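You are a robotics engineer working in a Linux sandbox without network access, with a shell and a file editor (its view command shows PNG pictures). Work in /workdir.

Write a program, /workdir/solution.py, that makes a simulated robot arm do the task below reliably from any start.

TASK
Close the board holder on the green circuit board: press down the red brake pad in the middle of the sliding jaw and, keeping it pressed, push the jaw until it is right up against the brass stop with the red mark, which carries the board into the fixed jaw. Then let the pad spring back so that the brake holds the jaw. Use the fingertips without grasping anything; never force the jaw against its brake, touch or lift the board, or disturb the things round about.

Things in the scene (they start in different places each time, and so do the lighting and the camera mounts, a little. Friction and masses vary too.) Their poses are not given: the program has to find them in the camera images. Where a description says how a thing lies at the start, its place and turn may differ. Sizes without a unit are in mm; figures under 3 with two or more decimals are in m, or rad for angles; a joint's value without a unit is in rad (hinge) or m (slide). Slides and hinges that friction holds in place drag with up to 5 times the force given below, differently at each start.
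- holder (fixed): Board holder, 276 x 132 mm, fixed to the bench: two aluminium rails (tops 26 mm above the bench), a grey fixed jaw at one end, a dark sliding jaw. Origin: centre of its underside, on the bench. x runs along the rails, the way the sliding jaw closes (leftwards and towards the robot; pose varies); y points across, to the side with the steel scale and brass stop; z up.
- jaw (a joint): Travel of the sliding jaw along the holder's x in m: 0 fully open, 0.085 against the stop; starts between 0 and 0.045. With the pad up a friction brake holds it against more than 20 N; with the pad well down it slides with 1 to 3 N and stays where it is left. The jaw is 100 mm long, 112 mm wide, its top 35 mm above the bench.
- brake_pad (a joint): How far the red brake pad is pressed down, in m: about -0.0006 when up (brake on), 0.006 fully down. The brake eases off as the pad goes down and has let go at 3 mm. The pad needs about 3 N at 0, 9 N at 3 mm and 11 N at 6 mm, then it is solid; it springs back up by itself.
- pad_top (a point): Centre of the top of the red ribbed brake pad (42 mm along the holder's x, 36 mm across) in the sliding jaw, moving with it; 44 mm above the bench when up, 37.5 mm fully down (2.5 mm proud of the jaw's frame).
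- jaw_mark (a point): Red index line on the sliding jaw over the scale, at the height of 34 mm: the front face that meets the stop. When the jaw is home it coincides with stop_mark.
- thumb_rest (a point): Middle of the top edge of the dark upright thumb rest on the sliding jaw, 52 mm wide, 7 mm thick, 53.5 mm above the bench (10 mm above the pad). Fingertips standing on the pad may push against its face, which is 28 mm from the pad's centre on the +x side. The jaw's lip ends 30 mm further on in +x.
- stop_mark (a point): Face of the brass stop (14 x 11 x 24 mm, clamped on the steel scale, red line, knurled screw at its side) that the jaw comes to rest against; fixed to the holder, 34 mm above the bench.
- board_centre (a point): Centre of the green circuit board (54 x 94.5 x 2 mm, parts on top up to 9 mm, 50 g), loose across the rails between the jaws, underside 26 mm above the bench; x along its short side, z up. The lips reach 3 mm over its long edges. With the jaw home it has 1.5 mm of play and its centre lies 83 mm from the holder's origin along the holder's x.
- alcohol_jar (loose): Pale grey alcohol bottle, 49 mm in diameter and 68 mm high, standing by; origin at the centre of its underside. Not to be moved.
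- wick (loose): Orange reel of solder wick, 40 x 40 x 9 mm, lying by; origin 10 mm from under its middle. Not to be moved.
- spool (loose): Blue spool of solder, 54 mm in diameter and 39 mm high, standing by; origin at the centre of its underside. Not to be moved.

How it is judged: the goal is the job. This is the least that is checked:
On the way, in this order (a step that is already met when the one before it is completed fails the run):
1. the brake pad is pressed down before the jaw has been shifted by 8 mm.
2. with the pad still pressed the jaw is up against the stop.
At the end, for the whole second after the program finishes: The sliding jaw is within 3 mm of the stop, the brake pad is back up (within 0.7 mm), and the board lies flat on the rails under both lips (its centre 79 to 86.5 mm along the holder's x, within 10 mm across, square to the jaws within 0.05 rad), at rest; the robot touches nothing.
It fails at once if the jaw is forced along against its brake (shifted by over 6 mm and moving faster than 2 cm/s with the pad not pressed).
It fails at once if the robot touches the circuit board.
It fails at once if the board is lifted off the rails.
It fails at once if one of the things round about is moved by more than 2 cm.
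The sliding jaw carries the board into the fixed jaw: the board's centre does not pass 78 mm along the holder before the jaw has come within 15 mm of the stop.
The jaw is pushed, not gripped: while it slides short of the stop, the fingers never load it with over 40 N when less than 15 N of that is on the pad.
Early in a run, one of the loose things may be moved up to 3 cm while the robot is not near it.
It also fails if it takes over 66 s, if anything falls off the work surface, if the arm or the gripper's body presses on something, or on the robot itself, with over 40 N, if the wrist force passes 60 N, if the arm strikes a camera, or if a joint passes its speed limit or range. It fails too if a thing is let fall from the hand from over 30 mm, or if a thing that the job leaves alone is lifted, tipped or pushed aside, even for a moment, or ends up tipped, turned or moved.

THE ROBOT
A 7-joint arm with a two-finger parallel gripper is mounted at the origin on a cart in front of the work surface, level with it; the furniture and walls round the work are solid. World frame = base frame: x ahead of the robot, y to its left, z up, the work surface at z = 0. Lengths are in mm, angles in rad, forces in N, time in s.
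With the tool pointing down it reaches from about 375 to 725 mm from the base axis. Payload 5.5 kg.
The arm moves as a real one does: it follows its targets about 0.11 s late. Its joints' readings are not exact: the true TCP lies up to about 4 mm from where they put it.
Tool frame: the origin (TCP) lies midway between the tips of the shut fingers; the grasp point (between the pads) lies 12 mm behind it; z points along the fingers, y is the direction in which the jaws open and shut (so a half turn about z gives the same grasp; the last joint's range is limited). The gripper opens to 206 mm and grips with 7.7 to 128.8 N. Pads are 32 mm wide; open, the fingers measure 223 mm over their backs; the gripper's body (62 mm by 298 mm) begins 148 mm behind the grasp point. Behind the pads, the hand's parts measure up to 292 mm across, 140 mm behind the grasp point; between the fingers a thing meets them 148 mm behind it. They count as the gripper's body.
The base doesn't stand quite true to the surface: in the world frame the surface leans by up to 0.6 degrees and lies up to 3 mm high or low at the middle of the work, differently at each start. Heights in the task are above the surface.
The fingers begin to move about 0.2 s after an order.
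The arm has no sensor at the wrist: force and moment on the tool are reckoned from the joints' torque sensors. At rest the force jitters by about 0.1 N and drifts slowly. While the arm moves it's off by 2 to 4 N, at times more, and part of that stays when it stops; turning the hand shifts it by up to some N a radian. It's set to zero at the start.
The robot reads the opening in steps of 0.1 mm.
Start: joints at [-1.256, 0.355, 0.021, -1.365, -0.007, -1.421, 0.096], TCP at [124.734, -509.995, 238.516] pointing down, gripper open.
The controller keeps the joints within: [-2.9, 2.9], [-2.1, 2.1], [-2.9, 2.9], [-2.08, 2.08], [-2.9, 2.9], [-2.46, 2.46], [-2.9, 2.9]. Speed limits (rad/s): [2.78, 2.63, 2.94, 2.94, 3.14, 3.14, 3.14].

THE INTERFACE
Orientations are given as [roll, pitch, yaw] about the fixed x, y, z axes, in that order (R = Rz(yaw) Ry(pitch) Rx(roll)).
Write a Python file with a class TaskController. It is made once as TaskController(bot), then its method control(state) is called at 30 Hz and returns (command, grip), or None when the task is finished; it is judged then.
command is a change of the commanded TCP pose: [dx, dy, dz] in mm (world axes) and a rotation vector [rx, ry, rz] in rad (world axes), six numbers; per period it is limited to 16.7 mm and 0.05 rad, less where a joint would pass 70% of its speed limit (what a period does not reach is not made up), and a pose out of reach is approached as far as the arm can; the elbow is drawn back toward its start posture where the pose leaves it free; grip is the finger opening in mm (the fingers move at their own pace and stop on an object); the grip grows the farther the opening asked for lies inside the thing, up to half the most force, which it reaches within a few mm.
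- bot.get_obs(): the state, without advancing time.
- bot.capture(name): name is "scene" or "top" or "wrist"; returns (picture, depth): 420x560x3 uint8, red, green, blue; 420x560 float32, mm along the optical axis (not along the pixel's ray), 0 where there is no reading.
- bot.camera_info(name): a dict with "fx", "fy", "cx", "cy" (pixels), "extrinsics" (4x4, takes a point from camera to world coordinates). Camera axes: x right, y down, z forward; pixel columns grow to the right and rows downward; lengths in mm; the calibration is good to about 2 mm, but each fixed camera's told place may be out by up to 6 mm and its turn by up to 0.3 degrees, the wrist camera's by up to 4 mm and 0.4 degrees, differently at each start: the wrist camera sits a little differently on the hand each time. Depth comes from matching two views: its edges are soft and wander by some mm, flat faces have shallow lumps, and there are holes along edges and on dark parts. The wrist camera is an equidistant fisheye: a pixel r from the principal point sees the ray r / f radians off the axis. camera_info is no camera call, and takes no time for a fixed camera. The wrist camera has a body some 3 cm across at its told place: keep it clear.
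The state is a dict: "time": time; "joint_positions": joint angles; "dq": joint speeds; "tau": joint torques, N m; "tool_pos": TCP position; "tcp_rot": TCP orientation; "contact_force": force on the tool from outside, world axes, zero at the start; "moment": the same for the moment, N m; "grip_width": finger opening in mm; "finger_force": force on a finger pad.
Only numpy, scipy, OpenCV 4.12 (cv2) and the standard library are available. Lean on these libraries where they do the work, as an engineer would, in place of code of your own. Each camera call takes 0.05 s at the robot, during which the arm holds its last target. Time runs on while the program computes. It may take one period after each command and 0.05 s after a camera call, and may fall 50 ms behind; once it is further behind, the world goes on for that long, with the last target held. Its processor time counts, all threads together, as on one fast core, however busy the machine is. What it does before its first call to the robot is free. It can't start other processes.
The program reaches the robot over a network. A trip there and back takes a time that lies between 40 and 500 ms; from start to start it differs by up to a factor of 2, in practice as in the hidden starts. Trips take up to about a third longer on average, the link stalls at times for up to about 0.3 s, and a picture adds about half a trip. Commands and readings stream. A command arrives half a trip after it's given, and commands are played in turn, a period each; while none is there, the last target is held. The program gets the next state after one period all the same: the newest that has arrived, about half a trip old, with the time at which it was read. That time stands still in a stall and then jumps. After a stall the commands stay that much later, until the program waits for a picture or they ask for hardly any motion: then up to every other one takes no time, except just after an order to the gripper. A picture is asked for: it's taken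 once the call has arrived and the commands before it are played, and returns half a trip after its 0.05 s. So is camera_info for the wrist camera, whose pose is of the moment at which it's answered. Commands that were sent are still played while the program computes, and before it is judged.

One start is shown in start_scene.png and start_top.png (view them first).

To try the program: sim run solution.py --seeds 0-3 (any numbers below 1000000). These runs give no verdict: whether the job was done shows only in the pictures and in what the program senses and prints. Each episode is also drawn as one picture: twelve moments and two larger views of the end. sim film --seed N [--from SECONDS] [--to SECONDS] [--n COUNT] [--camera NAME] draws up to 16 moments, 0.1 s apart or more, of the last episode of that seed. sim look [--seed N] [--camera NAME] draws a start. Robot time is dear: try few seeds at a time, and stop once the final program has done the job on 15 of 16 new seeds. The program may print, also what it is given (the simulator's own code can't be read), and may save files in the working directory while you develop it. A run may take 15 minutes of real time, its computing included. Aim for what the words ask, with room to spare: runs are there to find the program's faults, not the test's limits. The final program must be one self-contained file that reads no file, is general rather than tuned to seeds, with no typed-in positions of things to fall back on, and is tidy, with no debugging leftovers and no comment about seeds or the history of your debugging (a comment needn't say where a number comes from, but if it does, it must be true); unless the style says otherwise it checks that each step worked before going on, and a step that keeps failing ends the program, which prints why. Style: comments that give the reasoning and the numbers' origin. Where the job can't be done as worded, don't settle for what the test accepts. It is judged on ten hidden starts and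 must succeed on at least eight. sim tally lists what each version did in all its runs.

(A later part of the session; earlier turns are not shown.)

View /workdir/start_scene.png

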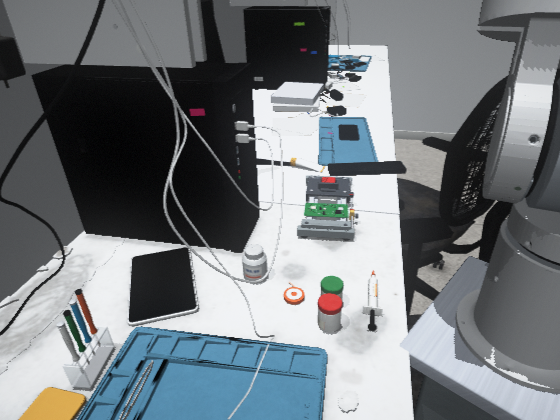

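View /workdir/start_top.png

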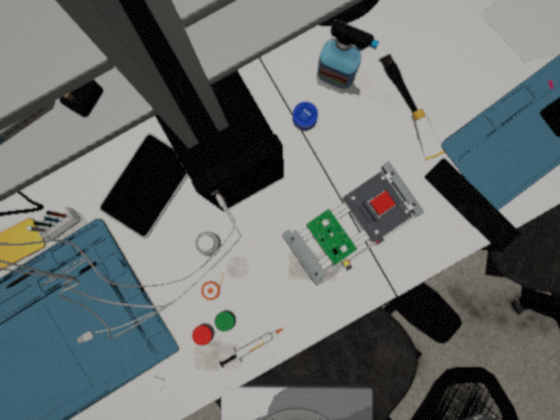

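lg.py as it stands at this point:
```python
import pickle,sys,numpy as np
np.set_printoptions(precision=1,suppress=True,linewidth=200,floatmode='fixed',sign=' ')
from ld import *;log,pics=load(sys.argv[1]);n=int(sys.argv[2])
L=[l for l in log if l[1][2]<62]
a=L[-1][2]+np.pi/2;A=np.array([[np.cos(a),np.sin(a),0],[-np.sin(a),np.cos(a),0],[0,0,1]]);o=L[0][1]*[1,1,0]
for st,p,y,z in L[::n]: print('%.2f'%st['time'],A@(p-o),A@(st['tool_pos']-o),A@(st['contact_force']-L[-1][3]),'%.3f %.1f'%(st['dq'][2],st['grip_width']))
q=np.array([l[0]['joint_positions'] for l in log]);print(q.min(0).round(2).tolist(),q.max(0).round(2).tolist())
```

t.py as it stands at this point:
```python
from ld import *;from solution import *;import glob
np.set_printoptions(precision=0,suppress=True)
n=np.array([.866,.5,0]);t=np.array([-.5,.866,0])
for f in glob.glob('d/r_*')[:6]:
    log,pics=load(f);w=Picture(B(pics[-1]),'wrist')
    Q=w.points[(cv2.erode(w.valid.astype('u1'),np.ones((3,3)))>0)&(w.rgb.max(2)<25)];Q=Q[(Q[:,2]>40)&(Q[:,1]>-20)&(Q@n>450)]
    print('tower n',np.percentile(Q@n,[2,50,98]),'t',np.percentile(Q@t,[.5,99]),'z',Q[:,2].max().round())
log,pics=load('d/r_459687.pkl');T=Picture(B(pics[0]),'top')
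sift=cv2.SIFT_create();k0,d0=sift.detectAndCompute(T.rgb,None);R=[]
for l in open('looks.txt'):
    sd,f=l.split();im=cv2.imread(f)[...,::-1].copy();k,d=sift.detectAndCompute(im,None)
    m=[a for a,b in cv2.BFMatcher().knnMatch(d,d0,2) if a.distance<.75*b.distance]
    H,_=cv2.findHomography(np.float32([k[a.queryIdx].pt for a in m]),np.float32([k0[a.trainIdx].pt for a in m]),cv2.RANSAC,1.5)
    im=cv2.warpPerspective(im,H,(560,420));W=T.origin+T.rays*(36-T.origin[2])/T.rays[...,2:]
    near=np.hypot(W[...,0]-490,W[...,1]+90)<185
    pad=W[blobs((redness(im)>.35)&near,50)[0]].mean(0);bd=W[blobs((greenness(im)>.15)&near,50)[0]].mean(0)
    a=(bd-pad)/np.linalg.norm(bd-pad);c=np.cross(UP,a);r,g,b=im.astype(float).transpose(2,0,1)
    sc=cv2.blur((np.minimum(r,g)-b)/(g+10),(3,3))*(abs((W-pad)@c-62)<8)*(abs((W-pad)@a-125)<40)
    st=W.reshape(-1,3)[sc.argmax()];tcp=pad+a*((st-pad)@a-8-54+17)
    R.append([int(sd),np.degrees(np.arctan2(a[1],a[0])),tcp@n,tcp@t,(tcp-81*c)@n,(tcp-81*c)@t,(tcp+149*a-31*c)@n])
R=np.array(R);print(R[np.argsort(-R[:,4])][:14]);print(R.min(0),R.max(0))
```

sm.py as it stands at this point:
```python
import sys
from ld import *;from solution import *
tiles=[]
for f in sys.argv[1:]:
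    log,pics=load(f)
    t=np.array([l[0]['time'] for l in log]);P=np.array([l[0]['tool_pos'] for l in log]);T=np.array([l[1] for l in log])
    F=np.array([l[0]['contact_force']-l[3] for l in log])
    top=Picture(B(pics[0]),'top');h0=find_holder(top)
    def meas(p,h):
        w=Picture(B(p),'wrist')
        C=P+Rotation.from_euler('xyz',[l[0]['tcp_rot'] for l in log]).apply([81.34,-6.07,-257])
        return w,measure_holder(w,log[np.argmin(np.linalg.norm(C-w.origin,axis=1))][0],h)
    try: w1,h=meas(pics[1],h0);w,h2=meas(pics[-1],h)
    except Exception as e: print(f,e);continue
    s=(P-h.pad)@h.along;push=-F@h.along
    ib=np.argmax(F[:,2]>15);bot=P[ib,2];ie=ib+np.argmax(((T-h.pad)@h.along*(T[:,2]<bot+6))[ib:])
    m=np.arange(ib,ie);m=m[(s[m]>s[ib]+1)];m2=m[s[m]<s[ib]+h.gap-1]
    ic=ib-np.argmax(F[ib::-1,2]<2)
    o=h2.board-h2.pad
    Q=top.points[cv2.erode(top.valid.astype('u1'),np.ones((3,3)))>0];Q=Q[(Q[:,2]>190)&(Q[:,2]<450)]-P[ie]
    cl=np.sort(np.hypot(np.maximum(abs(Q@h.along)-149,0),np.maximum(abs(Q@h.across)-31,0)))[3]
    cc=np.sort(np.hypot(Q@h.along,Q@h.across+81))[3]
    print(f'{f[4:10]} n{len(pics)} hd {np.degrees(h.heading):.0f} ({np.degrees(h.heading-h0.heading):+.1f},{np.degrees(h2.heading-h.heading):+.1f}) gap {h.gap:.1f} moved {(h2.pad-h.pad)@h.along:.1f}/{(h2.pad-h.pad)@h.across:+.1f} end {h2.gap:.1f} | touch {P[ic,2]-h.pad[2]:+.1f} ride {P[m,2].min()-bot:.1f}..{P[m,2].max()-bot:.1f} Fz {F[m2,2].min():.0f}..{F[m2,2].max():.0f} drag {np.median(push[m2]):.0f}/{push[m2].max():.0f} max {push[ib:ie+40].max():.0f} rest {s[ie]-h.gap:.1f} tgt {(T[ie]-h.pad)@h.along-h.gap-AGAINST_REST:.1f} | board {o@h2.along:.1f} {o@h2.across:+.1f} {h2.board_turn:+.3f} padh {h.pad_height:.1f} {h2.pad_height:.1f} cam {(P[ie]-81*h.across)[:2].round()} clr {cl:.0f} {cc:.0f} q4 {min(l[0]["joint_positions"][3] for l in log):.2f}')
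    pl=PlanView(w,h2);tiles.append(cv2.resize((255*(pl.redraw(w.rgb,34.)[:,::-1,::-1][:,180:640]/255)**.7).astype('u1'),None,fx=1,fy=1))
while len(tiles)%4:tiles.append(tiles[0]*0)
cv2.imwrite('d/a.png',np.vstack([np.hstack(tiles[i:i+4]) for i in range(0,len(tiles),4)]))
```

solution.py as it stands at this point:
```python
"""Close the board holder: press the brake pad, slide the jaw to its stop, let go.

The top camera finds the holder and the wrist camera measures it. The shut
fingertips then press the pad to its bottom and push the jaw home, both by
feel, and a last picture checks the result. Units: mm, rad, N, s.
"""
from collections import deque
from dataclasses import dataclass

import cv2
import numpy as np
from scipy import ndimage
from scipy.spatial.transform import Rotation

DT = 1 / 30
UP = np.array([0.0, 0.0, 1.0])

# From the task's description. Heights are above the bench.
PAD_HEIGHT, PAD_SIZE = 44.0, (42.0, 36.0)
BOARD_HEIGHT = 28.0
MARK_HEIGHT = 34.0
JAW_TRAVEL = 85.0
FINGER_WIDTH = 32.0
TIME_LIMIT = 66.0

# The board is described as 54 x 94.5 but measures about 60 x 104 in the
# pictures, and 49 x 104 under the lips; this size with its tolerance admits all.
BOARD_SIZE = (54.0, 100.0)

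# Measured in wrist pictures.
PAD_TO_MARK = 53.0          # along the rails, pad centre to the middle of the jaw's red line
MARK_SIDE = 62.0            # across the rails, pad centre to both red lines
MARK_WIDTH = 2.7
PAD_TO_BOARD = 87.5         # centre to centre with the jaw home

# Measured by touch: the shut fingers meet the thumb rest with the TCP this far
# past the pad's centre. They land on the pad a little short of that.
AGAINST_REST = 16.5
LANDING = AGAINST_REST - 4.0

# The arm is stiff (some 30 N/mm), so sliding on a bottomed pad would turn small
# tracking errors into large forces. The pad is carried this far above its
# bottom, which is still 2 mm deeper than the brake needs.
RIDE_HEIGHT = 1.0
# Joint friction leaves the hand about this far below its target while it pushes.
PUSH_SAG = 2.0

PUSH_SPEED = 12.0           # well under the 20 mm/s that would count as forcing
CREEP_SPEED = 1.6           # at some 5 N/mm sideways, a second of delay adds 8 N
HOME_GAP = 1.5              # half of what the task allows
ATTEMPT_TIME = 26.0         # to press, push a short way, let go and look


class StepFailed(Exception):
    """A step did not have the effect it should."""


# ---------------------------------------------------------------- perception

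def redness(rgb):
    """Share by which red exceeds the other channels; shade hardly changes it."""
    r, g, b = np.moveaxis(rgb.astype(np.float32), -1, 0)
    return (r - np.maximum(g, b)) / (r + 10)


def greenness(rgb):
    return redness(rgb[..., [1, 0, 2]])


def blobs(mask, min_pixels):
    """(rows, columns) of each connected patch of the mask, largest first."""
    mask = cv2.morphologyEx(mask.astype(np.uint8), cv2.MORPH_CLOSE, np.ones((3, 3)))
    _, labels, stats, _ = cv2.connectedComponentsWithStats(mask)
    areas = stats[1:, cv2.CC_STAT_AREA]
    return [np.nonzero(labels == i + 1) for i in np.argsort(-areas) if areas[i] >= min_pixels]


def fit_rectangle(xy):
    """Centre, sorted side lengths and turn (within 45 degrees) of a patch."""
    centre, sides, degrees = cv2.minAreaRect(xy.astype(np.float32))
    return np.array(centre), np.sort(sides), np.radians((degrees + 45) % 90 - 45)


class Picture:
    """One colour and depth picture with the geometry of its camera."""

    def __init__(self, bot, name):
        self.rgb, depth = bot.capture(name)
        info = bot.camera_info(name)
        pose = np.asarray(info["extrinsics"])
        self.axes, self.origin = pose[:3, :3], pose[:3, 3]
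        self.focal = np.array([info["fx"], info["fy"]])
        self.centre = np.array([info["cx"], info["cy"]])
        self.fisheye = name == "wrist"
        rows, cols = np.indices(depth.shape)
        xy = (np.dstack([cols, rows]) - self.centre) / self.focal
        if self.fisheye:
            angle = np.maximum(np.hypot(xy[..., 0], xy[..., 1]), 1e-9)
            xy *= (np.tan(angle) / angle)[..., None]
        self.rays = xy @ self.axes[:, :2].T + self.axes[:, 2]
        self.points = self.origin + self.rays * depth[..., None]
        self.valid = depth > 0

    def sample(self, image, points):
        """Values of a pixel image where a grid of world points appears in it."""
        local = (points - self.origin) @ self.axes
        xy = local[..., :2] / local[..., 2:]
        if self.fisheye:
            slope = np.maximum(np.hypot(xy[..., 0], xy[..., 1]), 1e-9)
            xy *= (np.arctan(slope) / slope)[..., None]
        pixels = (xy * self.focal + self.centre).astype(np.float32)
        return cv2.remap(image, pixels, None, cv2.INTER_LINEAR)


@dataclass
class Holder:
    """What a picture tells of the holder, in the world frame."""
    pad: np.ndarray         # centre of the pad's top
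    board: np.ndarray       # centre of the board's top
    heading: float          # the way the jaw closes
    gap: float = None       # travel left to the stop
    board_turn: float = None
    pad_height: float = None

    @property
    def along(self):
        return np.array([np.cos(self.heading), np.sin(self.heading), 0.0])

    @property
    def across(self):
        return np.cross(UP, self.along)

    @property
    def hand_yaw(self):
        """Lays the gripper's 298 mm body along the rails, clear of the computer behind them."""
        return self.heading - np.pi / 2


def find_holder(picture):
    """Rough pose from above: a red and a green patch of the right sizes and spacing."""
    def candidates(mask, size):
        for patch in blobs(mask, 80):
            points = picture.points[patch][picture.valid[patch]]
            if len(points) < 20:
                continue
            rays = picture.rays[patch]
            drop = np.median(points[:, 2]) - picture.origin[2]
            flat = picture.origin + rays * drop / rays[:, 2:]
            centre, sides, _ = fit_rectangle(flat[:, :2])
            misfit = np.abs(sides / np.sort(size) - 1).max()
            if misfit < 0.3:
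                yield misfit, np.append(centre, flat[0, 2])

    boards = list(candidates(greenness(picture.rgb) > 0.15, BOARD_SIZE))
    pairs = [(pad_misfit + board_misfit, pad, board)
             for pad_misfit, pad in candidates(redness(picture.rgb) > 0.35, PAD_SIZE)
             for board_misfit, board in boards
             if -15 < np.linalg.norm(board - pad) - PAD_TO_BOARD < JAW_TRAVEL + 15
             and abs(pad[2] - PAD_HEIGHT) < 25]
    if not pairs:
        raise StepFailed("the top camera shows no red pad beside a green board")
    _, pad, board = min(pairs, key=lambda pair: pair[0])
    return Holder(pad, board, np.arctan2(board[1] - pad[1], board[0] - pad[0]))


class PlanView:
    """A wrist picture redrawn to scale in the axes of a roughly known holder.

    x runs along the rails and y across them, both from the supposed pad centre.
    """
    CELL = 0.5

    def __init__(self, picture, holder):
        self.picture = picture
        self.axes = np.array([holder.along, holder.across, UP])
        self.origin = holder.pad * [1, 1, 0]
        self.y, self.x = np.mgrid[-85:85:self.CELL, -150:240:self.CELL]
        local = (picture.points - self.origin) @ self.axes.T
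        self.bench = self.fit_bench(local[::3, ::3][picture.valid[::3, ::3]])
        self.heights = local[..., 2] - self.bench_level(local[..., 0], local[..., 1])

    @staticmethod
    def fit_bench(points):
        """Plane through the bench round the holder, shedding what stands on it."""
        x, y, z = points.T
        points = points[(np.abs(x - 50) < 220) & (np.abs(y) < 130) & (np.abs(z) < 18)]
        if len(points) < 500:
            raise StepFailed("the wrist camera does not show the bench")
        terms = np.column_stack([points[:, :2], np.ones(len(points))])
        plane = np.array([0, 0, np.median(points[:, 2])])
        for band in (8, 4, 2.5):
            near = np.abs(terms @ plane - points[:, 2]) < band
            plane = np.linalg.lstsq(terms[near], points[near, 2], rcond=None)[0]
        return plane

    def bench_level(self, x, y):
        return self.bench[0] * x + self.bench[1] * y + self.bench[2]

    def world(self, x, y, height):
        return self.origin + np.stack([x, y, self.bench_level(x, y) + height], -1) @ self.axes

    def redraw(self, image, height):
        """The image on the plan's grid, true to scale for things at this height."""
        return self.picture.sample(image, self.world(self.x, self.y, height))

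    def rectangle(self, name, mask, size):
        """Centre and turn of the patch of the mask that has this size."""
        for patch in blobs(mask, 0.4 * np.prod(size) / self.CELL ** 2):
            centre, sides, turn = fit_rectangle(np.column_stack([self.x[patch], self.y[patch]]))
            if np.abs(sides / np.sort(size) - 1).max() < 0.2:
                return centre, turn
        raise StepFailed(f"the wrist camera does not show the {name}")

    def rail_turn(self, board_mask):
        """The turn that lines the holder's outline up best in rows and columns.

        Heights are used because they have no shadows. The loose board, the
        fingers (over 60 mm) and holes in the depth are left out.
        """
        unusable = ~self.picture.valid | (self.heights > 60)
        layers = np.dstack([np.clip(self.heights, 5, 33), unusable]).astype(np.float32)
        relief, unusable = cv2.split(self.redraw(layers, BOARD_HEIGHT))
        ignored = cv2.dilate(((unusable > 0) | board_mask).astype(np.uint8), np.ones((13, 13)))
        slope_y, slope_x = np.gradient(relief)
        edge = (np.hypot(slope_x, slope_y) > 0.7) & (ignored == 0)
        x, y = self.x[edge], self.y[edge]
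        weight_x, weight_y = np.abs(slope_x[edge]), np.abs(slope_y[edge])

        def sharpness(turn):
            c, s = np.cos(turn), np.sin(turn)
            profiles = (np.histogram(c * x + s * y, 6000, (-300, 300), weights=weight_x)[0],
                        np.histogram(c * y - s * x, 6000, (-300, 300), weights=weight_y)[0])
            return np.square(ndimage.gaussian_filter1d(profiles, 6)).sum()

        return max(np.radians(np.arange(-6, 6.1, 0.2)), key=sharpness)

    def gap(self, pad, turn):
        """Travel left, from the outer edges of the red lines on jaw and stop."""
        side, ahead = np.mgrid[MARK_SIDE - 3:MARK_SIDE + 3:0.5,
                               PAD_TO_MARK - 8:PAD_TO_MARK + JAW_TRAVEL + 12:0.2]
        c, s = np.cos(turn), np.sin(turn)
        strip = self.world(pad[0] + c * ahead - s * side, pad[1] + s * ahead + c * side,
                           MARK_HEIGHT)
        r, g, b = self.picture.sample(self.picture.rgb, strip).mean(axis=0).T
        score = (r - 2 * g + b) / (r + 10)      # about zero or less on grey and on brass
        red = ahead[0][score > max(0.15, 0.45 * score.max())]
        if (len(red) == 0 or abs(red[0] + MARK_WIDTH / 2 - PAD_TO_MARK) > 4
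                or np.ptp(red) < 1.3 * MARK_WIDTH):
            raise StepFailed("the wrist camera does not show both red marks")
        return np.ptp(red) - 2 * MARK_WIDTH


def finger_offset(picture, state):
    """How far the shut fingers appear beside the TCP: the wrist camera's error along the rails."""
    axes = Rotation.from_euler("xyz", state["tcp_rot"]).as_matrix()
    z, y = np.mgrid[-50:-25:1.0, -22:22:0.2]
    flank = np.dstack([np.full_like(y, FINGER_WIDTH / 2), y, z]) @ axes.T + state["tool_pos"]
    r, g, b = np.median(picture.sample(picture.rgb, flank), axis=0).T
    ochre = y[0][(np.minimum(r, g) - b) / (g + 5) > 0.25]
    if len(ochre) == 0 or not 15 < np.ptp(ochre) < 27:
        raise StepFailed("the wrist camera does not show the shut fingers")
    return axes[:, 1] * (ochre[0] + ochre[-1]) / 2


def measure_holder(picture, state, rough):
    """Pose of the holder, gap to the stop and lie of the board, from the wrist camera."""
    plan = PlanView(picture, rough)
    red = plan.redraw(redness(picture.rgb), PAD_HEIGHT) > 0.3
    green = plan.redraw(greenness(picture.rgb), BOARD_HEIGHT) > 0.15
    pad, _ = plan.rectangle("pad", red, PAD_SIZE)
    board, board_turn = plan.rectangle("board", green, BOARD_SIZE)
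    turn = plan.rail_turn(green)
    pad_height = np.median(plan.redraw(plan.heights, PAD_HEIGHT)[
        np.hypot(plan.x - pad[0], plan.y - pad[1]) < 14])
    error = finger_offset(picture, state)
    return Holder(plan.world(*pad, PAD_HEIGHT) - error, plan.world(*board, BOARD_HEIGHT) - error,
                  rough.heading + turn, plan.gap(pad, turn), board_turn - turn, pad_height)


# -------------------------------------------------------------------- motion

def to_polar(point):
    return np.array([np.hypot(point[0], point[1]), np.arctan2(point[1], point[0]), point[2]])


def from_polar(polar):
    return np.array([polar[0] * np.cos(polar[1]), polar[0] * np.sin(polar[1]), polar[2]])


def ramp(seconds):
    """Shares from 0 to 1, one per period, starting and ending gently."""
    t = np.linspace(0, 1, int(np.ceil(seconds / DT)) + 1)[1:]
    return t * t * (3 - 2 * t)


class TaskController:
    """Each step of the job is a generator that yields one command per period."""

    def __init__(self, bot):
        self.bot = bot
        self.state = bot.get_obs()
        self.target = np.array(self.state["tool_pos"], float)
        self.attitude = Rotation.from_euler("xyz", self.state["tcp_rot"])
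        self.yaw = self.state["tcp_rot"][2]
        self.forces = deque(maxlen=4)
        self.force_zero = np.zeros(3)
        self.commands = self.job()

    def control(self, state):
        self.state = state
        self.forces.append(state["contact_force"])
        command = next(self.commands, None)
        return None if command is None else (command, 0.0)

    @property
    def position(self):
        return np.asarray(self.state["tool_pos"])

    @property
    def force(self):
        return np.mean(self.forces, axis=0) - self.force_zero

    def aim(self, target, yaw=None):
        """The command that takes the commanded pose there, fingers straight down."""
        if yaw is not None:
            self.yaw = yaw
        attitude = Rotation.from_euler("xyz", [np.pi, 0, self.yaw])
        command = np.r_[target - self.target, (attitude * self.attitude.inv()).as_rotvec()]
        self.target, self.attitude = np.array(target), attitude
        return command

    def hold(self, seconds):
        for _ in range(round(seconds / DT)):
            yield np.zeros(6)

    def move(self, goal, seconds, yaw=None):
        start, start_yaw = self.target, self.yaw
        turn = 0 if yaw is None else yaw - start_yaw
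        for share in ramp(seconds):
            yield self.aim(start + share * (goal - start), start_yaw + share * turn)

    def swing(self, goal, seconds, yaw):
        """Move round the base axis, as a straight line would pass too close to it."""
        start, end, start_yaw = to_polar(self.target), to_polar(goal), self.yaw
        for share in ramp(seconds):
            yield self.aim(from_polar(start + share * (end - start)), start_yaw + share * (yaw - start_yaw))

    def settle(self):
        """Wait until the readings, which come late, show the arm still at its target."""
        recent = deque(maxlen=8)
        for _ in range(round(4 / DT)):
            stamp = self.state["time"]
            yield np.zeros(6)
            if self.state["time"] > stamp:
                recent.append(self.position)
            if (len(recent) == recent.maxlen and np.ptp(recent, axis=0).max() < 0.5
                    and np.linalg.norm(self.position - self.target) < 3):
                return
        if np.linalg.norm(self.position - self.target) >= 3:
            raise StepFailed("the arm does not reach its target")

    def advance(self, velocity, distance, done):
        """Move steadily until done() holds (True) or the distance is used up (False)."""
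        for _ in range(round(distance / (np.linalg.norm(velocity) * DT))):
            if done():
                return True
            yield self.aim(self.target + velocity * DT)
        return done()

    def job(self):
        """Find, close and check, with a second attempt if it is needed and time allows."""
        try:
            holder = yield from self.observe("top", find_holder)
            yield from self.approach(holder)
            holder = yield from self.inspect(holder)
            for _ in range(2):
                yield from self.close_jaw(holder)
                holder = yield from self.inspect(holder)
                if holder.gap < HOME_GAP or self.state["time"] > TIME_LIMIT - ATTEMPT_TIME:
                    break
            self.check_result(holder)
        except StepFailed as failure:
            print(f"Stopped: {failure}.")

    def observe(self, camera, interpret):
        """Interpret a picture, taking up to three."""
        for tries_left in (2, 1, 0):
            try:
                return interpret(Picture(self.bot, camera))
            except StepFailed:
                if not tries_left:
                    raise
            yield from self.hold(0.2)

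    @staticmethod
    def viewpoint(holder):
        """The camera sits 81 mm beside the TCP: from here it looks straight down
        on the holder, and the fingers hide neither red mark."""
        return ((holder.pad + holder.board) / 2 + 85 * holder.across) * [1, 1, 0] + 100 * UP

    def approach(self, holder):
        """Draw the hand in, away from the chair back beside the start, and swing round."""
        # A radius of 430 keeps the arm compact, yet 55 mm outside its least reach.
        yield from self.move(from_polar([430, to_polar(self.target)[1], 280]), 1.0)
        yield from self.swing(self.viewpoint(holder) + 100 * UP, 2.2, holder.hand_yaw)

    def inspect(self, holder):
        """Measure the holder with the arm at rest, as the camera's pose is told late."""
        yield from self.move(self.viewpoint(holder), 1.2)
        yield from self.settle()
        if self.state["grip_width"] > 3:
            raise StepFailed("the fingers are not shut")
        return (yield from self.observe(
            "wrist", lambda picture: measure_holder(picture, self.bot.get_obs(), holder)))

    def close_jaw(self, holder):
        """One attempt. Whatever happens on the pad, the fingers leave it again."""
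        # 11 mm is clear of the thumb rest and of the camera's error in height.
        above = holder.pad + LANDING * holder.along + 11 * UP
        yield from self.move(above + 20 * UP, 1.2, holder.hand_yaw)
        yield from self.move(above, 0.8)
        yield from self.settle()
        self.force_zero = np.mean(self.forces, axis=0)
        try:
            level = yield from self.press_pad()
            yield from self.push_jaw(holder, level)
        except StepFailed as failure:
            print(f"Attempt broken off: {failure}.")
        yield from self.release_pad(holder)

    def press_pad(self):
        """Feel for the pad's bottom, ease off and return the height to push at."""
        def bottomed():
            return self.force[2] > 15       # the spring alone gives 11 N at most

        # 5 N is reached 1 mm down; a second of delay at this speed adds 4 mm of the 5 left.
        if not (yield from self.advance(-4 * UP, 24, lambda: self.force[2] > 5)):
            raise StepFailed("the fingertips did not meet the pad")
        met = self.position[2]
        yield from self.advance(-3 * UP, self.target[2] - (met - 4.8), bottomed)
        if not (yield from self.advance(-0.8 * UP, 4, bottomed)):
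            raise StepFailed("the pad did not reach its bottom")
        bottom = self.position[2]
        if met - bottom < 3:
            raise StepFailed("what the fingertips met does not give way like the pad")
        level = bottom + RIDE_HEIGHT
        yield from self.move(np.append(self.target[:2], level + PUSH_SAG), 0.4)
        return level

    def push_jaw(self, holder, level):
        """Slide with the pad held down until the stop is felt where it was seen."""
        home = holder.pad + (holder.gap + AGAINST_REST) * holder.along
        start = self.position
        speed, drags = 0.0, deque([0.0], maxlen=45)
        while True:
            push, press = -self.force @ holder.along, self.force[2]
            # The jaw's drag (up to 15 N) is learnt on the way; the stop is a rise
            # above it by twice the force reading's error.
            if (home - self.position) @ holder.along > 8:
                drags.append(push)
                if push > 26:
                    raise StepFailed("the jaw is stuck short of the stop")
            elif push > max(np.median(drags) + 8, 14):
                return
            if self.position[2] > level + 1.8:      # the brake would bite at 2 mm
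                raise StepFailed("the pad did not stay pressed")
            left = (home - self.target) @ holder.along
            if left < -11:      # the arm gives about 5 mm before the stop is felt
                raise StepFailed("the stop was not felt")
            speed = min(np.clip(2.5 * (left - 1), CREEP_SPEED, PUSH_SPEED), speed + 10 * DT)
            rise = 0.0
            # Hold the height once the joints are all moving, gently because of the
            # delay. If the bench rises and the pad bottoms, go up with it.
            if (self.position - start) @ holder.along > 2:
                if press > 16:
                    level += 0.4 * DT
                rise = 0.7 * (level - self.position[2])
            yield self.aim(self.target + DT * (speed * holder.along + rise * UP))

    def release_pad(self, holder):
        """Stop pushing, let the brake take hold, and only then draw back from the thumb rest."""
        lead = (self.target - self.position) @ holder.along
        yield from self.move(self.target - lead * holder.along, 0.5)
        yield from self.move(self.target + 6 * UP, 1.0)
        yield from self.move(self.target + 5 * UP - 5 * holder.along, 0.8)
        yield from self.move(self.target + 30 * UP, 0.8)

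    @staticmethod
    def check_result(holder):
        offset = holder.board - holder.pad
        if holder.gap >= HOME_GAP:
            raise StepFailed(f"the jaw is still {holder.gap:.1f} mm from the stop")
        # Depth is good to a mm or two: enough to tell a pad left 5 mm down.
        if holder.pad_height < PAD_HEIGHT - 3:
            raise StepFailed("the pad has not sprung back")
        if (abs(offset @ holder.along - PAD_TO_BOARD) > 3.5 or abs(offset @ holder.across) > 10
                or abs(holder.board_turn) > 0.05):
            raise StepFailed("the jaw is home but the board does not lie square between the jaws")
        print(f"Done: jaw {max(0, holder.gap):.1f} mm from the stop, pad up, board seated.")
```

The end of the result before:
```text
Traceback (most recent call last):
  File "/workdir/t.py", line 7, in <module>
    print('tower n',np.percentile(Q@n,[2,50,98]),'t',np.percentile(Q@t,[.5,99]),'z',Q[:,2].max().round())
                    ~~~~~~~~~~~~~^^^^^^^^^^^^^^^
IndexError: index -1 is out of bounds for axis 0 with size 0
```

```bash
cd /workdir; sed -i "s/    print('tower n'/    if len(Q):print('tower n'/; s/max(2)<25/max(2)<40/" t.py; python3 t.py
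```

```text
tower n [525. 526. 530.] t [-273. -124.] z 133.0
tower n [526. 528. 530.] t [-271. -123.] z 78.0
tower n [521. 523. 527.] t [-274. -128.] z 213.0
tower n [525. 527. 530.] t [-271. -120.] z 202.0
[[ 115.  126.  443. -277.  523. -268.  457.]
 [ 107.  124.  439. -255.  520. -249.  459.]
 [ 103.  127.  431. -271.  512. -261.  443.]
 [ 124.  127.  422. -238.  503. -229.  436.]
 [ 111.  122.  420. -289.  501. -287.  446.]
 [ 132.  129.  419. -314.  499. -301.  426.]
 [ 138.  133.  420. -216.  499. -199.  418.]
 [ 130.  116.  417. -322.  498. -327.  457.]
 [ 105.  118.  416. -258.  497. -260.  451.]
 [ 135.  131.  416. -307.  496. -292.  419.]
 [ 110.  120.  414. -315.  495. -315.  445.]
 [ 114.  125.  413. -315.  494. -309.  432.]
 [ 122.  112.  408. -285.  488. -296.  461.]
 [ 118.  110.  408. -307.  488. -321.  464.]]
[ 100.  106.  294. -350.  373. -358.  298.] [ 139.  133.  443. -216.  523. -199.  464.]
```

```bash
cd /workdir; echo "r=np.hypot(R[:,2],R[:,3]);print(np.c_[R,r][np.argsort(r)][:6])" >> t.py; python3 t.py | tail -6
cat > ed.py <<'E'
s=open('solution.py').read()
def rep(a,b):
    global s
    assert s.count(a)==1,a
    s=s.replace(a,b)
rep('''PUSH_SPEED = 12.0 ''','''# The wrist camera's place on the hand, from camera_info. It is on the side
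# facing the computer, which can stand right behind the holder.
CAMERA_OUT, CAMERA_UP = 81.0, 257.0
CAMERA_ROOM = 55.0          # its 15 mm radius, 10 for errors and 30 to spare

PUSH_SPEED = 12.0 ''')
rep('''class PlanView:''','''def tall_things(picture):
    """Ground plan of what stands about as high as the wrist camera, without stray points."""
    height = picture.points[..., 2]
    tall = (picture.valid & (height > 200) & (height < 480)).astype(np.uint8)
    return picture.points[cv2.morphologyEx(tall, cv2.MORPH_OPEN, np.ones((3, 3))) > 0, :2]


class PlanView:''')
rep('''class TaskController:''','''def choose_lean(holder, obstacles):
    """Least lean of the hand towards the robot that leaves the camera room all along the push."""
    path = holder.pad + np.linspace(0, holder.gap + AGAINST_REST, 12)[:, None] * holder.along
    nearby = obstacles[np.linalg.norm(obstacles - holder.pad[:2], axis=1) < 300]
    for lean in np.radians(np.arange(17)):
        camera = path + (CAMERA_UP * np.sin(lean) - CAMERA_OUT * np.cos(lean)) * holder.across
        if (cdist(camera[:, :2], nearby) > CAMERA_ROOM).all():
            return lean
    raise StepFailed("there is no room for the wrist camera beside the holder")


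class TaskController:''')
rep('from scipy.spatial.transform','from scipy.spatial.distance import cdist\nfrom scipy.spatial.transform')
rep('''        self.yaw = self.state["tcp_rot"][2]
''','''        self.angles = np.array([self.state["tcp_rot"][2], 0.0])     # the hand's yaw and lean
''')
a=s.index('    def aim(');b=s.index('    def settle')
s=s[:a]+'''    def aim(self, target, angles=None):
        """The command that takes the commanded pose there."""
        if angles is not None:
            self.angles = angles
        yaw, lean = self.angles
        attitude = Rotation.from_euler("xyz", [np.pi, -lean, yaw])
        command = np.r_[target - self.target, (attitude * self.attitude.inv()).as_rotvec()]
        self.target, self.attitude = np.array(target), attitude
        return command

    def hold(self, seconds):
        for _ in range(round(seconds / DT)):
            yield np.zeros(6)

    def move(self, goal, seconds, angles=None):
        start, start_angles = self.target, self.angles
        turn = 0 if angles is None else angles - start_angles
        for share in ramp(seconds):
            yield self.aim(start + share * (goal - start), start_angles + share * turn)

    def swing(self, goal, seconds, angles):
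        """Move round the base axis, as a straight line would pass too close to it."""
        start, end, start_angles = to_polar(self.target), to_polar(goal), self.angles
        for share in ramp(seconds):
            yield self.aim(from_polar(start + share * (end - start)),
                           start_angles + share * (angles - start_angles))

'''+s[b:]
rep('''            holder = yield from self.observe("top", find_holder)
''','''            holder, obstacles = yield from self.observe(
                "top", lambda picture: (find_holder(picture), tall_things(picture)))
''')
rep('self.close_jaw(holder)','self.close_jaw(holder, choose_lean(holder, obstacles))')
rep('def close_jaw(self, holder)','def close_jaw(self, holder, lean)')
rep('''        yield from self.move(above + 20 * UP, 1.2, holder.hand_yaw)
''','''        # Leaning fingertips touch with their near corner: bring that in from the pad's edge.
        above -= min(np.degrees(lean) * 3, 8) * holder.across
        yield from self.move(above + 20 * UP, 1.2, (holder.hand_yaw, lean))
''')
rep('2.2, holder.hand_yaw)','2.2, (holder.hand_yaw, 0))')
rep('''self.move(self.viewpoint(holder), 1.2)''','''self.move(self.viewpoint(holder), 1.2, (self.angles[0], 0))''')
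a=s.index('        """The camera sits 81');b=s.index('    def approach')
s=s[:a]+'''        """From here the camera looks down on the holder and the fingers hide neither mark."""
        radius, bearing, _ = to_polar(holder.pad + 25 * holder.along + CAMERA_OUT * holder.across)
        return from_polar([max(radius, LEAST_RADIUS), bearing, 100])

'''+s[b:]
rep('''        # A radius of 430 keeps the arm compact, yet 55 mm outside its least reach.
''','')
rep('from_polar([430,','from_polar([LEAST_RADIUS,')
rep('''PUSH_SPEED = 12.0 ''','''LEAST_RADIUS = 420.0        # for free moves; the arm reaches in to 375
PUSH_SPEED = 12.0 ''')
open('solution.py','w').write(s)
E
python3 ed.py; sed -i 's/s\.yaw/s.angles[0]/' wrap.txt
sed -i 's/cam {(P\[ie\]-81\*h.across)\[:2\].round()} clr {cl:.0f} {cc:.0f}/lean {np.degrees(choose_lean(h,tall_things(top))):.0f} camclr {cc:.0f}/; s/^    cc=.*/    C=P+Rotation.from_euler("xyz",[l[0]["tcp_rot"] for l in log]).apply([81.34,-6.07,-257]);cc=np.hypot(np.maximum(526-C@[.866,.5,0],0),np.maximum(-274-C@[-.5,.866,0],0)).min()/' sm.py
cat solution.py wrap.txt > dev.py; (sim run dev.py --seeds 115;sim run dev.py --seeds 107; sim run dev.py --seeds 138) | grep -v drawn | tee o.txt; python3 sm.py $(grep -o 'd/r_.*pkl' o.txt)
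```

```text
[[ 116.  130.  294. -350.  373. -336.  298.  457.]
 [ 102.  114.  356. -289.  437. -298.  403.  459.]
 [ 136.  115.  320. -336.  401. -344.  364.  465.]
 [ 112.  107.  367. -289.  446. -308.  432.  467.]
 [ 138.  133.  420. -216.  499. -199.  418.  472.]
 [ 139.  106.  380. -293.  458. -312.  445.  479.]]
seed 115: ran (39.04 s, 0.27 s of it while the program computed)
  peaks (forces smoothed over 0.04 s; joint_speed as a share of its limit): {'wrist_N': 19.06, 'joint_speed': 0.18}
  printed:
    d/r_438264.pkl
    Done: jaw 1.0 mm from the stop, pad up, board seated.
1 run
seed 107: ran (39.1 s, 0.3 s of it while the program computed)
  peaks (forces smoothed over 0.04 s; joint_speed as a share of its limit): {'wrist_N': 20.71, 'joint_speed': 0.18}
  printed:
    d/r_430694.pkl
    Done: jaw 0.0 mm from the stop, pad up, board seated.
1 run
seed 138: ran (39.16 s, 0.3 s of it while the program computed)
  peaks (forces smoothed over 0.04 s; joint_speed as a share of its limit): {'wrist_N': 20.66, 'joint_speed': 0.19}
  printed:
    d/r_444292.pkl
    Done: jaw 0.2 mm from the stop, pad up, board seated.
1 run
438264 n3 hd 127 (+0.6,+0.2) gap 75.4 moved 73.0/-1.3 end 1.0 | touch +8.6 ride 1.0..1.9 Fz 9..12 drag 7/8 max 19 rest 17.5 tgt 8.7 | board 90.5 -2.6 -0.003 padh 44.6 44.8 lean 12 camclr 45 q4 -1.85
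430694 n3 hd 125 (+0.4,+0.6) gap 78.0 moved 76.7/-0.5 end -0.0 | touch +5.8 ride 1.0..1.4 Fz 9..12 drag 7/8 max 19 rest 16.8 tgt 6.5 | board 89.5 -3.4 -0.010 padh 44.4 44.8 lean 11 camclr 46 q4 -1.88
444292 n3 hd 130 (-0.4,-0.2) gap 81.6 moved 80.4/-0.5 end 0.2 | touch +2.2 ride 1.0..1.4 Fz 9..11 drag 4/5 max 17 rest 17.6 tgt 7.0 | board 89.3 +0.1 +0.003 padh 44.4 44.4 lean 12 camclr 51 q4 -1.96
```

```bash
cd /workdir; sed -i 's/<62/<68/' lg.py; python3 lg.py d/r_438264.pkl 6
```

View /workdir/d/a.png

```text
8.82 [  0.0   0.0  68.0] [  7.9  61.7  91.0] [-0.7  0.7 -0.1] -0.000 0.4
9.02 [-0.4 -3.2 66.5] [  2.8  38.6  84.1] [-0.6  0.7  1.7] 0.028 0.4
9.22 [-0.4 -3.2 61.7] [  1.1  17.9  75.2] [-0.4  0.6  0.7] 0.051 0.4
9.41 [-0.4 -3.2 54.4] [-0.2  3.1 69.1] [-0.9  1.3 -0.1] 0.011 0.4
9.57 [-0.4 -3.2 48.3] [-0.3 -2.7 66.9] [-0.9  0.7 -0.1] -0.000 0.4
9.81 [-0.4 -3.2 46.9] [-2.1 -3.2 64.2] [-0.8  0.1  0.6] -0.069 0.4
9.93 [-0.4 -3.2 46.9] [-2.3 -3.0 59.9] [-0.9  0.6  1.2] -0.044 0.4
10.21 [-0.4 -3.2 46.9] [-0.3 -2.9 49.4] [-0.9 -0.5  0.6] -0.035 0.4
10.35 [-0.4 -3.2 46.9] [-0.4 -2.9 47.1] [-0.6 -0.7  0.7] -0.033 0.4
10.62 [-0.4 -3.2 46.9] [ 0.2 -2.1 46.6] [-0.4 -0.7  0.9] -0.028 0.4
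10.82 [-0.4 -3.2 46.9] [ 0.1 -2.1 46.4] [-0.1 -0.9  0.5] -0.026 0.4
10.92 [-0.4 -3.2 46.9] [-0.7 -2.9 46.9] [ 0.1 -0.4  0.2] -0.025 0.4
11.22 [-0.4 -3.2 46.9] [-1.7 -3.7 47.3] [ 0.2 -0.2 -0.1] -0.023 0.4
11.42 [-0.4 -3.2 46.5] [-1.2 -3.3 47.3] [-0.0  0.4  0.1] -0.020 0.4
11.62 [-0.4 -3.2 45.7] [-0.9 -3.1 47.3] [-0.2  0.4 -0.1] -0.019 0.4
11.82 [-0.4 -3.2 44.9] [-0.8 -3.1 47.3] [-0.1  0.3  0.0] -0.018 0.4
12.01 [-0.4 -3.2 44.1] [-0.8 -3.0 47.1] [-0.1  0.5  0.3] -0.017 0.4
12.18 [-0.4 -3.2 43.3] [-0.3 -2.6 46.3] [-0.5  0.5  0.3] -0.015 0.4
12.40 [-0.4 -3.2 42.5] [ 0.3 -2.2 45.3] [-0.7  0.2  0.8] -0.014 0.4
12.62 [-0.4 -3.2 41.7] [ 0.5 -2.1 44.4] [-0.3  0.7  2.0] -0.013 0.4
12.76 [-0.4 -3.2 40.9] [ 0.1 -2.4 43.9] [ 1.0  1.7  3.0] -0.012 0.4
13.02 [-0.4 -3.2 40.1] [-0.1 -2.6 42.9] [ 3.7  3.5  6.0] -0.011 0.4
13.18 [-0.4 -3.2 39.5] [-0.1 -2.6 42.3] [ 4.4  3.5  7.7] -0.011 0.4
13.38 [-0.4 -3.2 38.9] [-0.1 -2.6 41.6] [  5.0   3.9  10.0] -0.010 0.4
13.57 [-0.4 -3.2 38.3] [-0.3 -2.6 40.9] [  4.7   4.4  11.2] -0.009 0.4
13.82 [-0.4 -3.2 38.1] [-0.3 -2.6 40.2] [  4.9   4.5  11.3] -0.008 0.4
13.94 [-0.4 -3.2 37.9] [-0.3 -2.5 39.8] [  4.7   4.6  11.3] -0.008 0.4
14.18 [-0.4 -3.2 37.7] [-0.4 -2.5 39.1] [  4.9   4.7  11.7] -0.008 0.4
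14.38 [-0.4 -3.2 37.6] [-0.4 -2.5 38.6] [  4.6   4.4  11.9] -0.007 0.4
14.62 [-0.4 -3.2 37.4] [-0.4 -2.5 38.4] [  4.2   3.6  12.0] -0.004 0.4
14.74 [-0.4 -3.2 37.3] [-0.4 -2.5 38.4] [  5.1   4.6  12.1] -0.006 0.4
15.01 [-0.4 -3.2 37.1] [-0.4 -2.5 38.1] [  4.5   3.8  12.3] -0.010 0.4
15.21 [-0.4 -3.2 36.9] [-0.4 -2.5 38.0] [  4.1   3.6  12.4] -0.005 0.4
15.43 [-0.4 -3.2 36.8] [-0.4 -2.5 37.8] [  4.8   3.8  13.3] -0.003 0.4
15.59 [-0.4 -3.2 36.6] [-0.4 -2.5 37.7] [  4.8   3.9  15.1] -0.006 0.4
15.82 [-0.4 -3.2 38.1] [-0.6 -2.5 37.7] [  5.2   4.6  17.0] -0.004 0.4
16.01 [-0.4 -3.2 40.6] [-0.6 -2.5 37.6] [  5.3   4.6  18.5] -0.004 0.4
16.23 [-0.2 -3.2 40.7] [-0.8 -2.6 37.7] [  5.3   5.0  18.2] -0.006 0.4
16.38 [ 0.3 -3.2 40.7] [-1.1 -2.6 37.9] [  5.7   5.7  12.1] -0.005 0.4
16.59 [ 1.3 -3.2 40.7] [-2.1 -2.7 38.6] [  5.8   6.9  11.6] -0.003 0.4
16.81 [ 2.7 -3.2 40.7] [-2.1 -2.7 38.7] [  5.0   7.4  11.5] -0.003 0.4
17.01 [ 4.4 -3.2 40.7] [-2.0 -2.7 38.8] [  3.0   7.1  11.4] -0.006 0.4
17.12 [ 6.6 -3.2 40.7] [-1.9 -2.7 38.8] [  1.3   7.4  11.2] -0.006 0.4
17.43 [ 9.0 -3.2 40.7] [-1.7 -2.9 39.2] [-3.5  9.0 10.9] -0.008 0.4
17.56 [11.4 -3.2 40.7] [-1.0 -2.9 39.7] [-5.5  7.6 10.7] -0.006 0.4
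17.79 [13.8 -3.2 40.7] [ 1.8 -2.9 39.6] [-6.2  8.1  9.9] -0.009 0.4
17.96 [16.2 -3.2 40.5] [ 3.4 -2.9 39.6] [-6.7  8.4  9.9] -0.008 0.4
18.22 [18.6 -3.2 40.4] [ 6.5 -2.9 39.6] [-6.9  8.3  9.5] -0.010 0.4
18.41 [21.0 -3.2 40.3] [ 8.8 -2.9 39.6] [-6.7  8.7  9.6] -0.009 0.4
18.62 [23.4 -3.2 40.2] [11.4 -2.9 39.4] [-6.9  9.0 10.2] -0.008 0.4
18.76 [25.8 -3.2 40.1] [13.1 -2.8 39.4] [-6.2  8.9  9.9] -0.009 0.4
18.99 [28.2 -3.2 40.0] [15.9 -2.8 39.2] [-6.1  9.2 10.7] -0.009 0.4
19.16 [30.6 -3.2 40.0] [17.9 -2.8 39.1] [-6.5  9.0 10.4] -0.009 0.4
19.43 [33.0 -3.2 39.9] [21.1 -2.8 39.0] [-6.5  9.2 10.4] -0.009 0.4
19.62 [35.4 -3.2 39.9] [23.4 -2.8 38.9] [-6.7  8.5 10.4] -0.008 0.4
19.82 [37.8 -3.2 39.9] [26.0 -2.7 38.8] [-6.5  8.8 10.6] -0.009 0.4
20.02 [40.2 -3.2 39.9] [28.4 -2.7 38.8] [-6.3  9.3 10.6] -0.008 0.4
20.23 [42.6 -3.2 39.9] [30.8 -2.7 38.7] [-6.0  9.8 11.3] -0.010 0.4
20.37 [45.0 -3.2 39.9] [32.5 -2.7 38.7] [-6.2  9.9 11.2] -0.009 0.4
20.60 [47.4 -3.2 39.9] [35.3 -2.7 38.7] [-6.1 10.0 10.9] -0.010 0.4
20.82 [49.8 -3.2 39.9] [38.0 -2.7 38.7] [-5.8  9.5 11.4] -0.009 0.4
21.02 [52.2 -3.2 39.9] [40.3 -2.8 38.7] [-5.8  8.8 11.3] -0.007 0.4
21.23 [54.6 -3.2 39.9] [41.7 -3.0 38.8] [-6.4  8.5 11.1] -0.010 0.4
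21.40 [57.0 -3.2 39.9] [43.9 -2.9 38.8] [-6.3  8.5 11.5] -0.010 0.4
21.62 [59.4 -3.2 39.8] [46.7 -2.9 38.7] [-6.2  9.0 11.5] -0.009 0.4
21.77 [61.8 -3.2 39.8] [48.5 -2.9 38.8] [-6.3  9.3 11.0] -0.010 0.4
22.00 [64.2 -3.2 39.8] [51.2 -2.9 38.7] [-6.6  9.9 11.3] -0.009 0.4
22.23 [66.6 -3.2 39.8] [53.9 -2.8 38.7] [-6.8 10.3 11.3] -0.009 0.4
22.32 [69.0 -3.2 39.8] [55.0 -2.8 38.7] [-6.6 10.6 11.1] -0.010 0.4
22.61 [71.4 -3.2 39.8] [58.6 -2.8 38.7] [-7.0 10.0 10.9] -0.008 0.4
22.82 [73.8 -3.2 39.8] [61.1 -3.0 38.8] [-7.0  9.8 10.7] -0.009 0.4
23.02 [75.5 -3.2 39.8] [63.6 -3.0 38.7] [-6.9  9.9 10.8] -0.009 0.4
23.21 [76.5 -3.2 39.8] [65.8 -2.9 38.7] [-7.7 10.6 10.2] -0.009 0.4
23.38 [77.1 -3.2 39.8] [67.8 -2.9 38.7] [-7.6 10.6 10.4] -0.010 0.4
23.54 [77.5 -3.2 39.8] [69.8 -3.0 38.7] [-7.4 10.5 10.9] -0.008 0.4
23.81 [77.8 -3.2 39.8] [72.0 -2.9 38.7] [-7.1 10.7 10.9] -0.006 0.4
24.02 [78.1 -3.2 39.8] [72.9 -2.9 38.7] [-7.4 10.6 10.9] -0.005 0.4
24.20 [78.5 -3.2 39.8] [73.3 -2.9 38.7] [-7.1 10.6 11.0] -0.005 0.4
24.33 [78.8 -3.2 39.8] [73.6 -3.1 38.8] [-7.5 10.0 11.0] -0.008 0.4
24.60 [79.1 -3.2 39.8] [74.2 -3.1 38.7] [-7.2 10.5 10.9] -0.004 0.4
24.82 [79.4 -3.2 39.8] [74.5 -3.1 38.7] [-7.4 10.5 11.1] -0.003 0.4
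24.98 [79.7 -3.2 39.8] [74.8 -3.1 38.8] [-7.3 10.5 11.2] -0.004 0.4
25.22 [80.1 -3.2 39.8] [75.2 -3.1 38.7] [-7.2 10.4 11.0] -0.003 0.4
25.42 [80.4 -3.2 39.8] [75.5 -3.1 38.7] [-7.3 10.4 10.9] -0.004 0.4
25.54 [80.7 -3.2 39.8] [75.7 -3.1 38.7] [-7.3 10.4 10.9] -0.003 0.4
25.72 [81.0 -3.2 39.8] [75.9 -3.1 38.7] [-7.5 10.2 11.0] -0.003 0.4
26.02 [81.3 -3.2 39.8] [76.1 -3.3 38.9] [-8.6  9.8 10.7] -0.003 0.4
26.19 [81.7 -3.2 39.7] [76.1 -3.4 38.9] [-9.0  9.2 10.7] -0.002 0.4
26.35 [82.0 -3.2 39.7] [76.3 -3.5 39.0] [-9.1  8.7 10.6] -0.002 0.4
26.57 [82.3 -3.2 39.7] [76.5 -3.7 39.1] [-9.5  8.4 10.5] -0.002 0.4
26.81 [82.6 -3.2 39.6] [76.6 -3.8 39.1] [-9.6  7.9 10.6] -0.002 0.4
27.02 [82.9 -3.2 39.5] [76.9 -4.1 39.1] [-9.8  7.9 10.5] -0.003 0.4
27.23 [83.3 -3.2 39.5] [77.1 -4.2 39.2] [-10.4   7.7  10.4] -0.002 0.4
27.42 [83.6 -3.2 39.4] [77.3 -4.3 39.2] [-10.3   6.8  10.3] -0.002 0.4
27.61 [83.9 -3.2 39.4] [77.4 -4.4 39.2] [-11.0   6.6  10.8] -0.002 0.4
27.78 [84.2 -3.2 39.3] [77.8 -4.6 39.2] [-11.4   6.2  10.7] -0.002 0.4
28.02 [84.5 -3.2 39.2] [77.9 -4.7 39.2] [-11.5   6.2  10.6] -0.002 0.4
28.19 [84.9 -3.2 39.2] [78.3 -4.8 39.1] [-11.0   5.9  10.7] -0.001 0.4
28.42 [85.2 -3.2 39.1] [78.4 -4.9 39.1] [-11.6   5.7  10.6] -0.002 0.4
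28.52 [85.5 -3.2 39.1] [78.5 -4.9 39.1] [-12.1   5.7  10.6] -0.002 0.4
28.77 [85.8 -3.2 39.0] [79.0 -5.1 39.1] [-11.8   5.1  10.4] -0.001 0.4
29.02 [86.1 -3.2 39.0] [79.2 -5.2 39.1] [-12.1   4.7  10.5] -0.002 0.4
29.18 [86.5 -3.2 38.9] [79.6 -5.3 39.0] [-11.4   3.9  11.0] -0.000 0.4
29.43 [86.8 -3.2 38.9] [79.8 -5.3 39.0] [-11.5   4.1  10.7] -0.001 0.4
29.57 [87.1 -3.2 38.8] [79.9 -5.4 39.0] [-13.2   4.6  10.7] -0.003 0.4
29.80 [87.4 -3.2 38.8] [79.9 -5.4 39.0] [-14.3   4.4  10.1] -0.003 0.4
29.99 [87.7 -3.2 38.7] [80.0 -5.4 39.0] [-15.3   4.3   9.4] -0.002 0.4
30.20 [85.0 -3.2 38.7] [80.0 -5.4 39.0] [-16.7   4.4   8.6] -0.001 0.4
30.38 [80.8 -3.2 38.7] [80.0 -5.4 39.1] [-17.7   4.6   8.3] -0.002 0.4
30.59 [80.0 -3.2 38.9] [80.0 -5.4 39.1] [-18.8   4.5   7.7] -0.002 0.4
30.78 [80.0 -3.2 40.0] [80.0 -5.4 39.1] [-18.3   4.1   7.7] -0.000 0.4
31.00 [80.0 -3.2 41.7] [79.1 -5.3 39.9] [  4.2   2.1  10.1] -0.000 0.4
31.19 [80.0 -3.2 43.4] [77.7 -5.4 40.2] [  4.1   2.4  10.3] -0.000 0.4
31.43 [80.0 -3.2 44.6] [77.9 -5.4 40.6] [  0.1   3.6  10.0] -0.000 0.4
31.62 [79.8 -3.2 44.9] [78.1 -5.6 41.0] [-4.5  5.7  9.9] -0.001 0.4
31.82 [78.4 -3.2 46.3] [78.5 -5.6 41.5] [-6.0  5.9  9.0] 0.000 0.4
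31.99 [76.6 -3.2 48.2] [78.6 -5.7 42.0] [-6.2  5.3  7.4] 0.001 0.4
32.20 [75.2 -3.2 49.5] [78.8 -5.8 42.7] [-5.2  4.0  4.5] -0.000 0.4
32.39 [75.0 -3.2 51.0] [78.7 -5.6 43.8] [-1.3 -1.2  1.4] 0.001 0.4
32.62 [75.0 -3.2 59.2] [75.6 -2.8 48.0] [ 1.2 -0.1 -0.6] 0.016 0.4
[-1.26, 0.13, -0.09, -1.85, -0.1, -1.46, -0.95] [-0.0, 0.53, 0.39, -1.37, 0.25, -0.69, 0.11]
```

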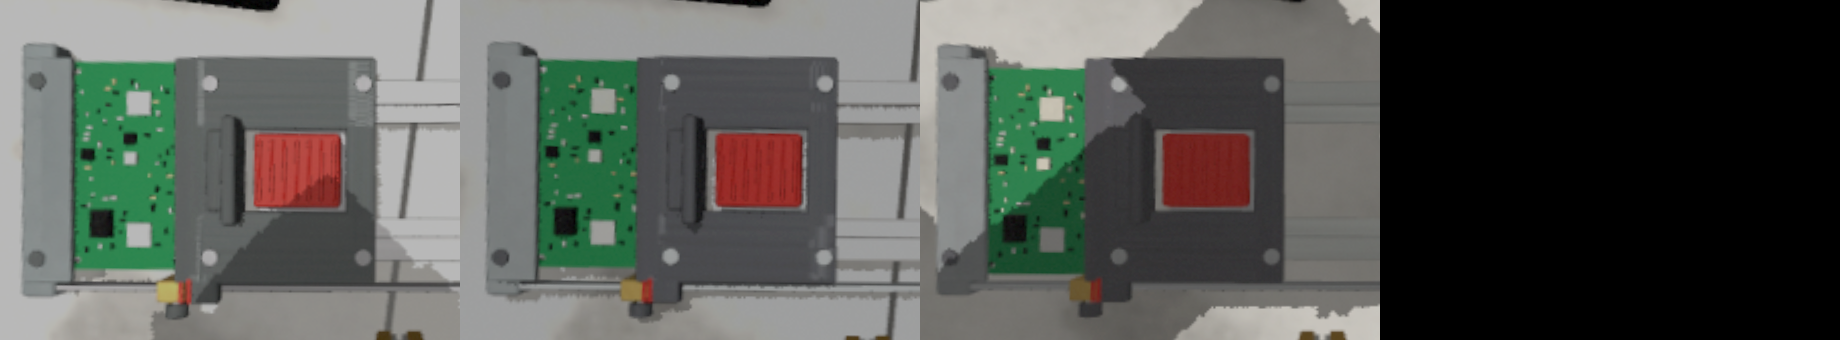

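```bash
cd /workdir; cat > ed.py <<'E'
s=open('solution.py').read()
def rep(a,b):
    global s
    assert s.count(a)==1,a
    s=s.replace(a,b)
rep('''        yield from self.move(self.target - lead * holder.along, 0.5)
        yield from self.move(self.target + 6 * UP, 1.0)
        yield from self.move(self.target + 5 * UP - 5 * holder.along, 0.8)
''','''        # Some 20 N at 5 N/mm: easing off by more could drag the unbraked jaw back.
        ease = min(lead, 4.0)
        yield from self.move(self.target - ease * holder.along, 0.5)
        yield from self.move(self.target + 6.5 * UP, 1.0)
        yield from self.move(self.target + 5 * UP - (lead - ease + 5) * holder.along, 0.9)
''')
rep('''        # 11 mm is clear of the thumb rest and of the camera's error in height.
        above = holder.pad + LANDING * holder.along + 11 * UP
''','''        # 12 mm is twice the camera's error in height.
        above = holder.pad + LANDING * holder.along + (12 + FINGER_WIDTH / 2 * np.sin(lean)) * UP
''')
rep('-4 * UP, 24,','-4 * UP, 27,')
rep('if left < -11:      # the arm gives about 5 mm before','if left < -13:      # the arm gives 4 to 9 mm before')
rep('PAD_TO_BOARD = 87.5','PAD_TO_BOARD = 89.0')
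rep('PUSH_SAG = 2.0','PUSH_SAG = 1.8')
open('solution.py','w').write(s)
E
python3 ed.py; sed -i 's/ tgt {/ back {s[ie]-s[ie:][P[ie:,2]<bot+4].min():.1f} tgt {/; s/push\[ib:ie+40\]/push[ib:ie+100]/' sm.py
cat solution.py wrap.txt > dev.py; (sim run dev.py --seeds 115-116;sim run dev.py --seeds 111;sim run dev.py --seeds 118) | grep -v drawn | tee o.txt; python3 sm.py $(grep -o 'd/r_.*pkl' o.txt)
```

```text
seed 115: ran (40.49 s, 0.31 s of it while the program computed)
  peaks (forces smoothed over 0.04 s; joint_speed as a share of its limit): {'wrist_N': 24.0, 'joint_speed': 0.18}
  printed:
    d/r_438264.pkl
    Done: jaw 0.0 mm from the stop, pad up, board seated.
seed 116: ran (35.08 s, 0.29 s of it while the program computed)
  peaks (forces smoothed over 0.04 s; joint_speed as a share of its limit): {'wrist_N': 21.2, 'joint_speed': 0.26}
  printed:
    d/r_447435.pkl
    Done: jaw 0.0 mm from the stop, pad up, board seated.
2 run
seed 111: ran (39.51 s, 0.3 s of it while the program computed)
  peaks (forces smoothed over 0.04 s; joint_speed as a share of its limit): {'wrist_N': 25.56, 'joint_speed': 0.17}
  printed:
    d/r_457363.pkl
    Done: jaw 0.0 mm from the stop, pad up, board seated.
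1 run
seed 118: ran (35.94 s, 0.3 s of it while the program computed)
  peaks (forces smoothed over 0.04 s; joint_speed as a share of its limit): {'wrist_N': 18.76, 'joint_speed': 0.17}
  printed:
    d/r_441609.pkl
    Done: jaw 0.2 mm from the stop, pad up, board seated.
1 run
438264 n3 hd 127 (+0.6,+0.4) gap 75.4 moved 74.5/-1.3 end -0.4 | touch +8.7 ride 1.0..1.4 Fz 10..12 drag 7/8 max 22 rest 17.5 back 0.0 tgt 8.0 | board 89.5 -2.9 -0.007 padh 44.6 44.8 lean 12 camclr 45 q4 -1.85
447435 n3 hd 130 (-0.6,+0.4) gap 72.0 moved 70.3/-0.5 end -0.0 | touch +2.6 ride 0.1..1.4 Fz 9..11 drag 5/6 max 17 rest 17.2 back 0.1 tgt 4.2 | board 89.7 -0.6 -0.007 padh 44.6 44.9 lean 0 camclr 157 q4 -1.84
457363 n3 hd 123 (+1.0,+0.2) gap 73.8 moved 71.9/-0.0 end 0.0 | touch +0.2 ride 0.2..1.3 Fz 8..10 drag 8/9 max 23 rest 17.6 back 0.0 tgt 5.5 | board 89.0 -2.8 -0.003 padh 44.3 44.5 lean 7 camclr 48 q4 -1.81
441609 n3 hd 111 (+1.0,+0.0) gap 65.6 moved 66.1/-1.0 end 0.2 | touch +1.9 ride -0.0..1.3 Fz 11..19 drag 4/5 max 17 rest 18.1 back 0.0 tgt 5.6 | board 88.5 -3.3 -0.000 padh 44.3 44.6 lean 0 camclr 55 q4 -1.81
```

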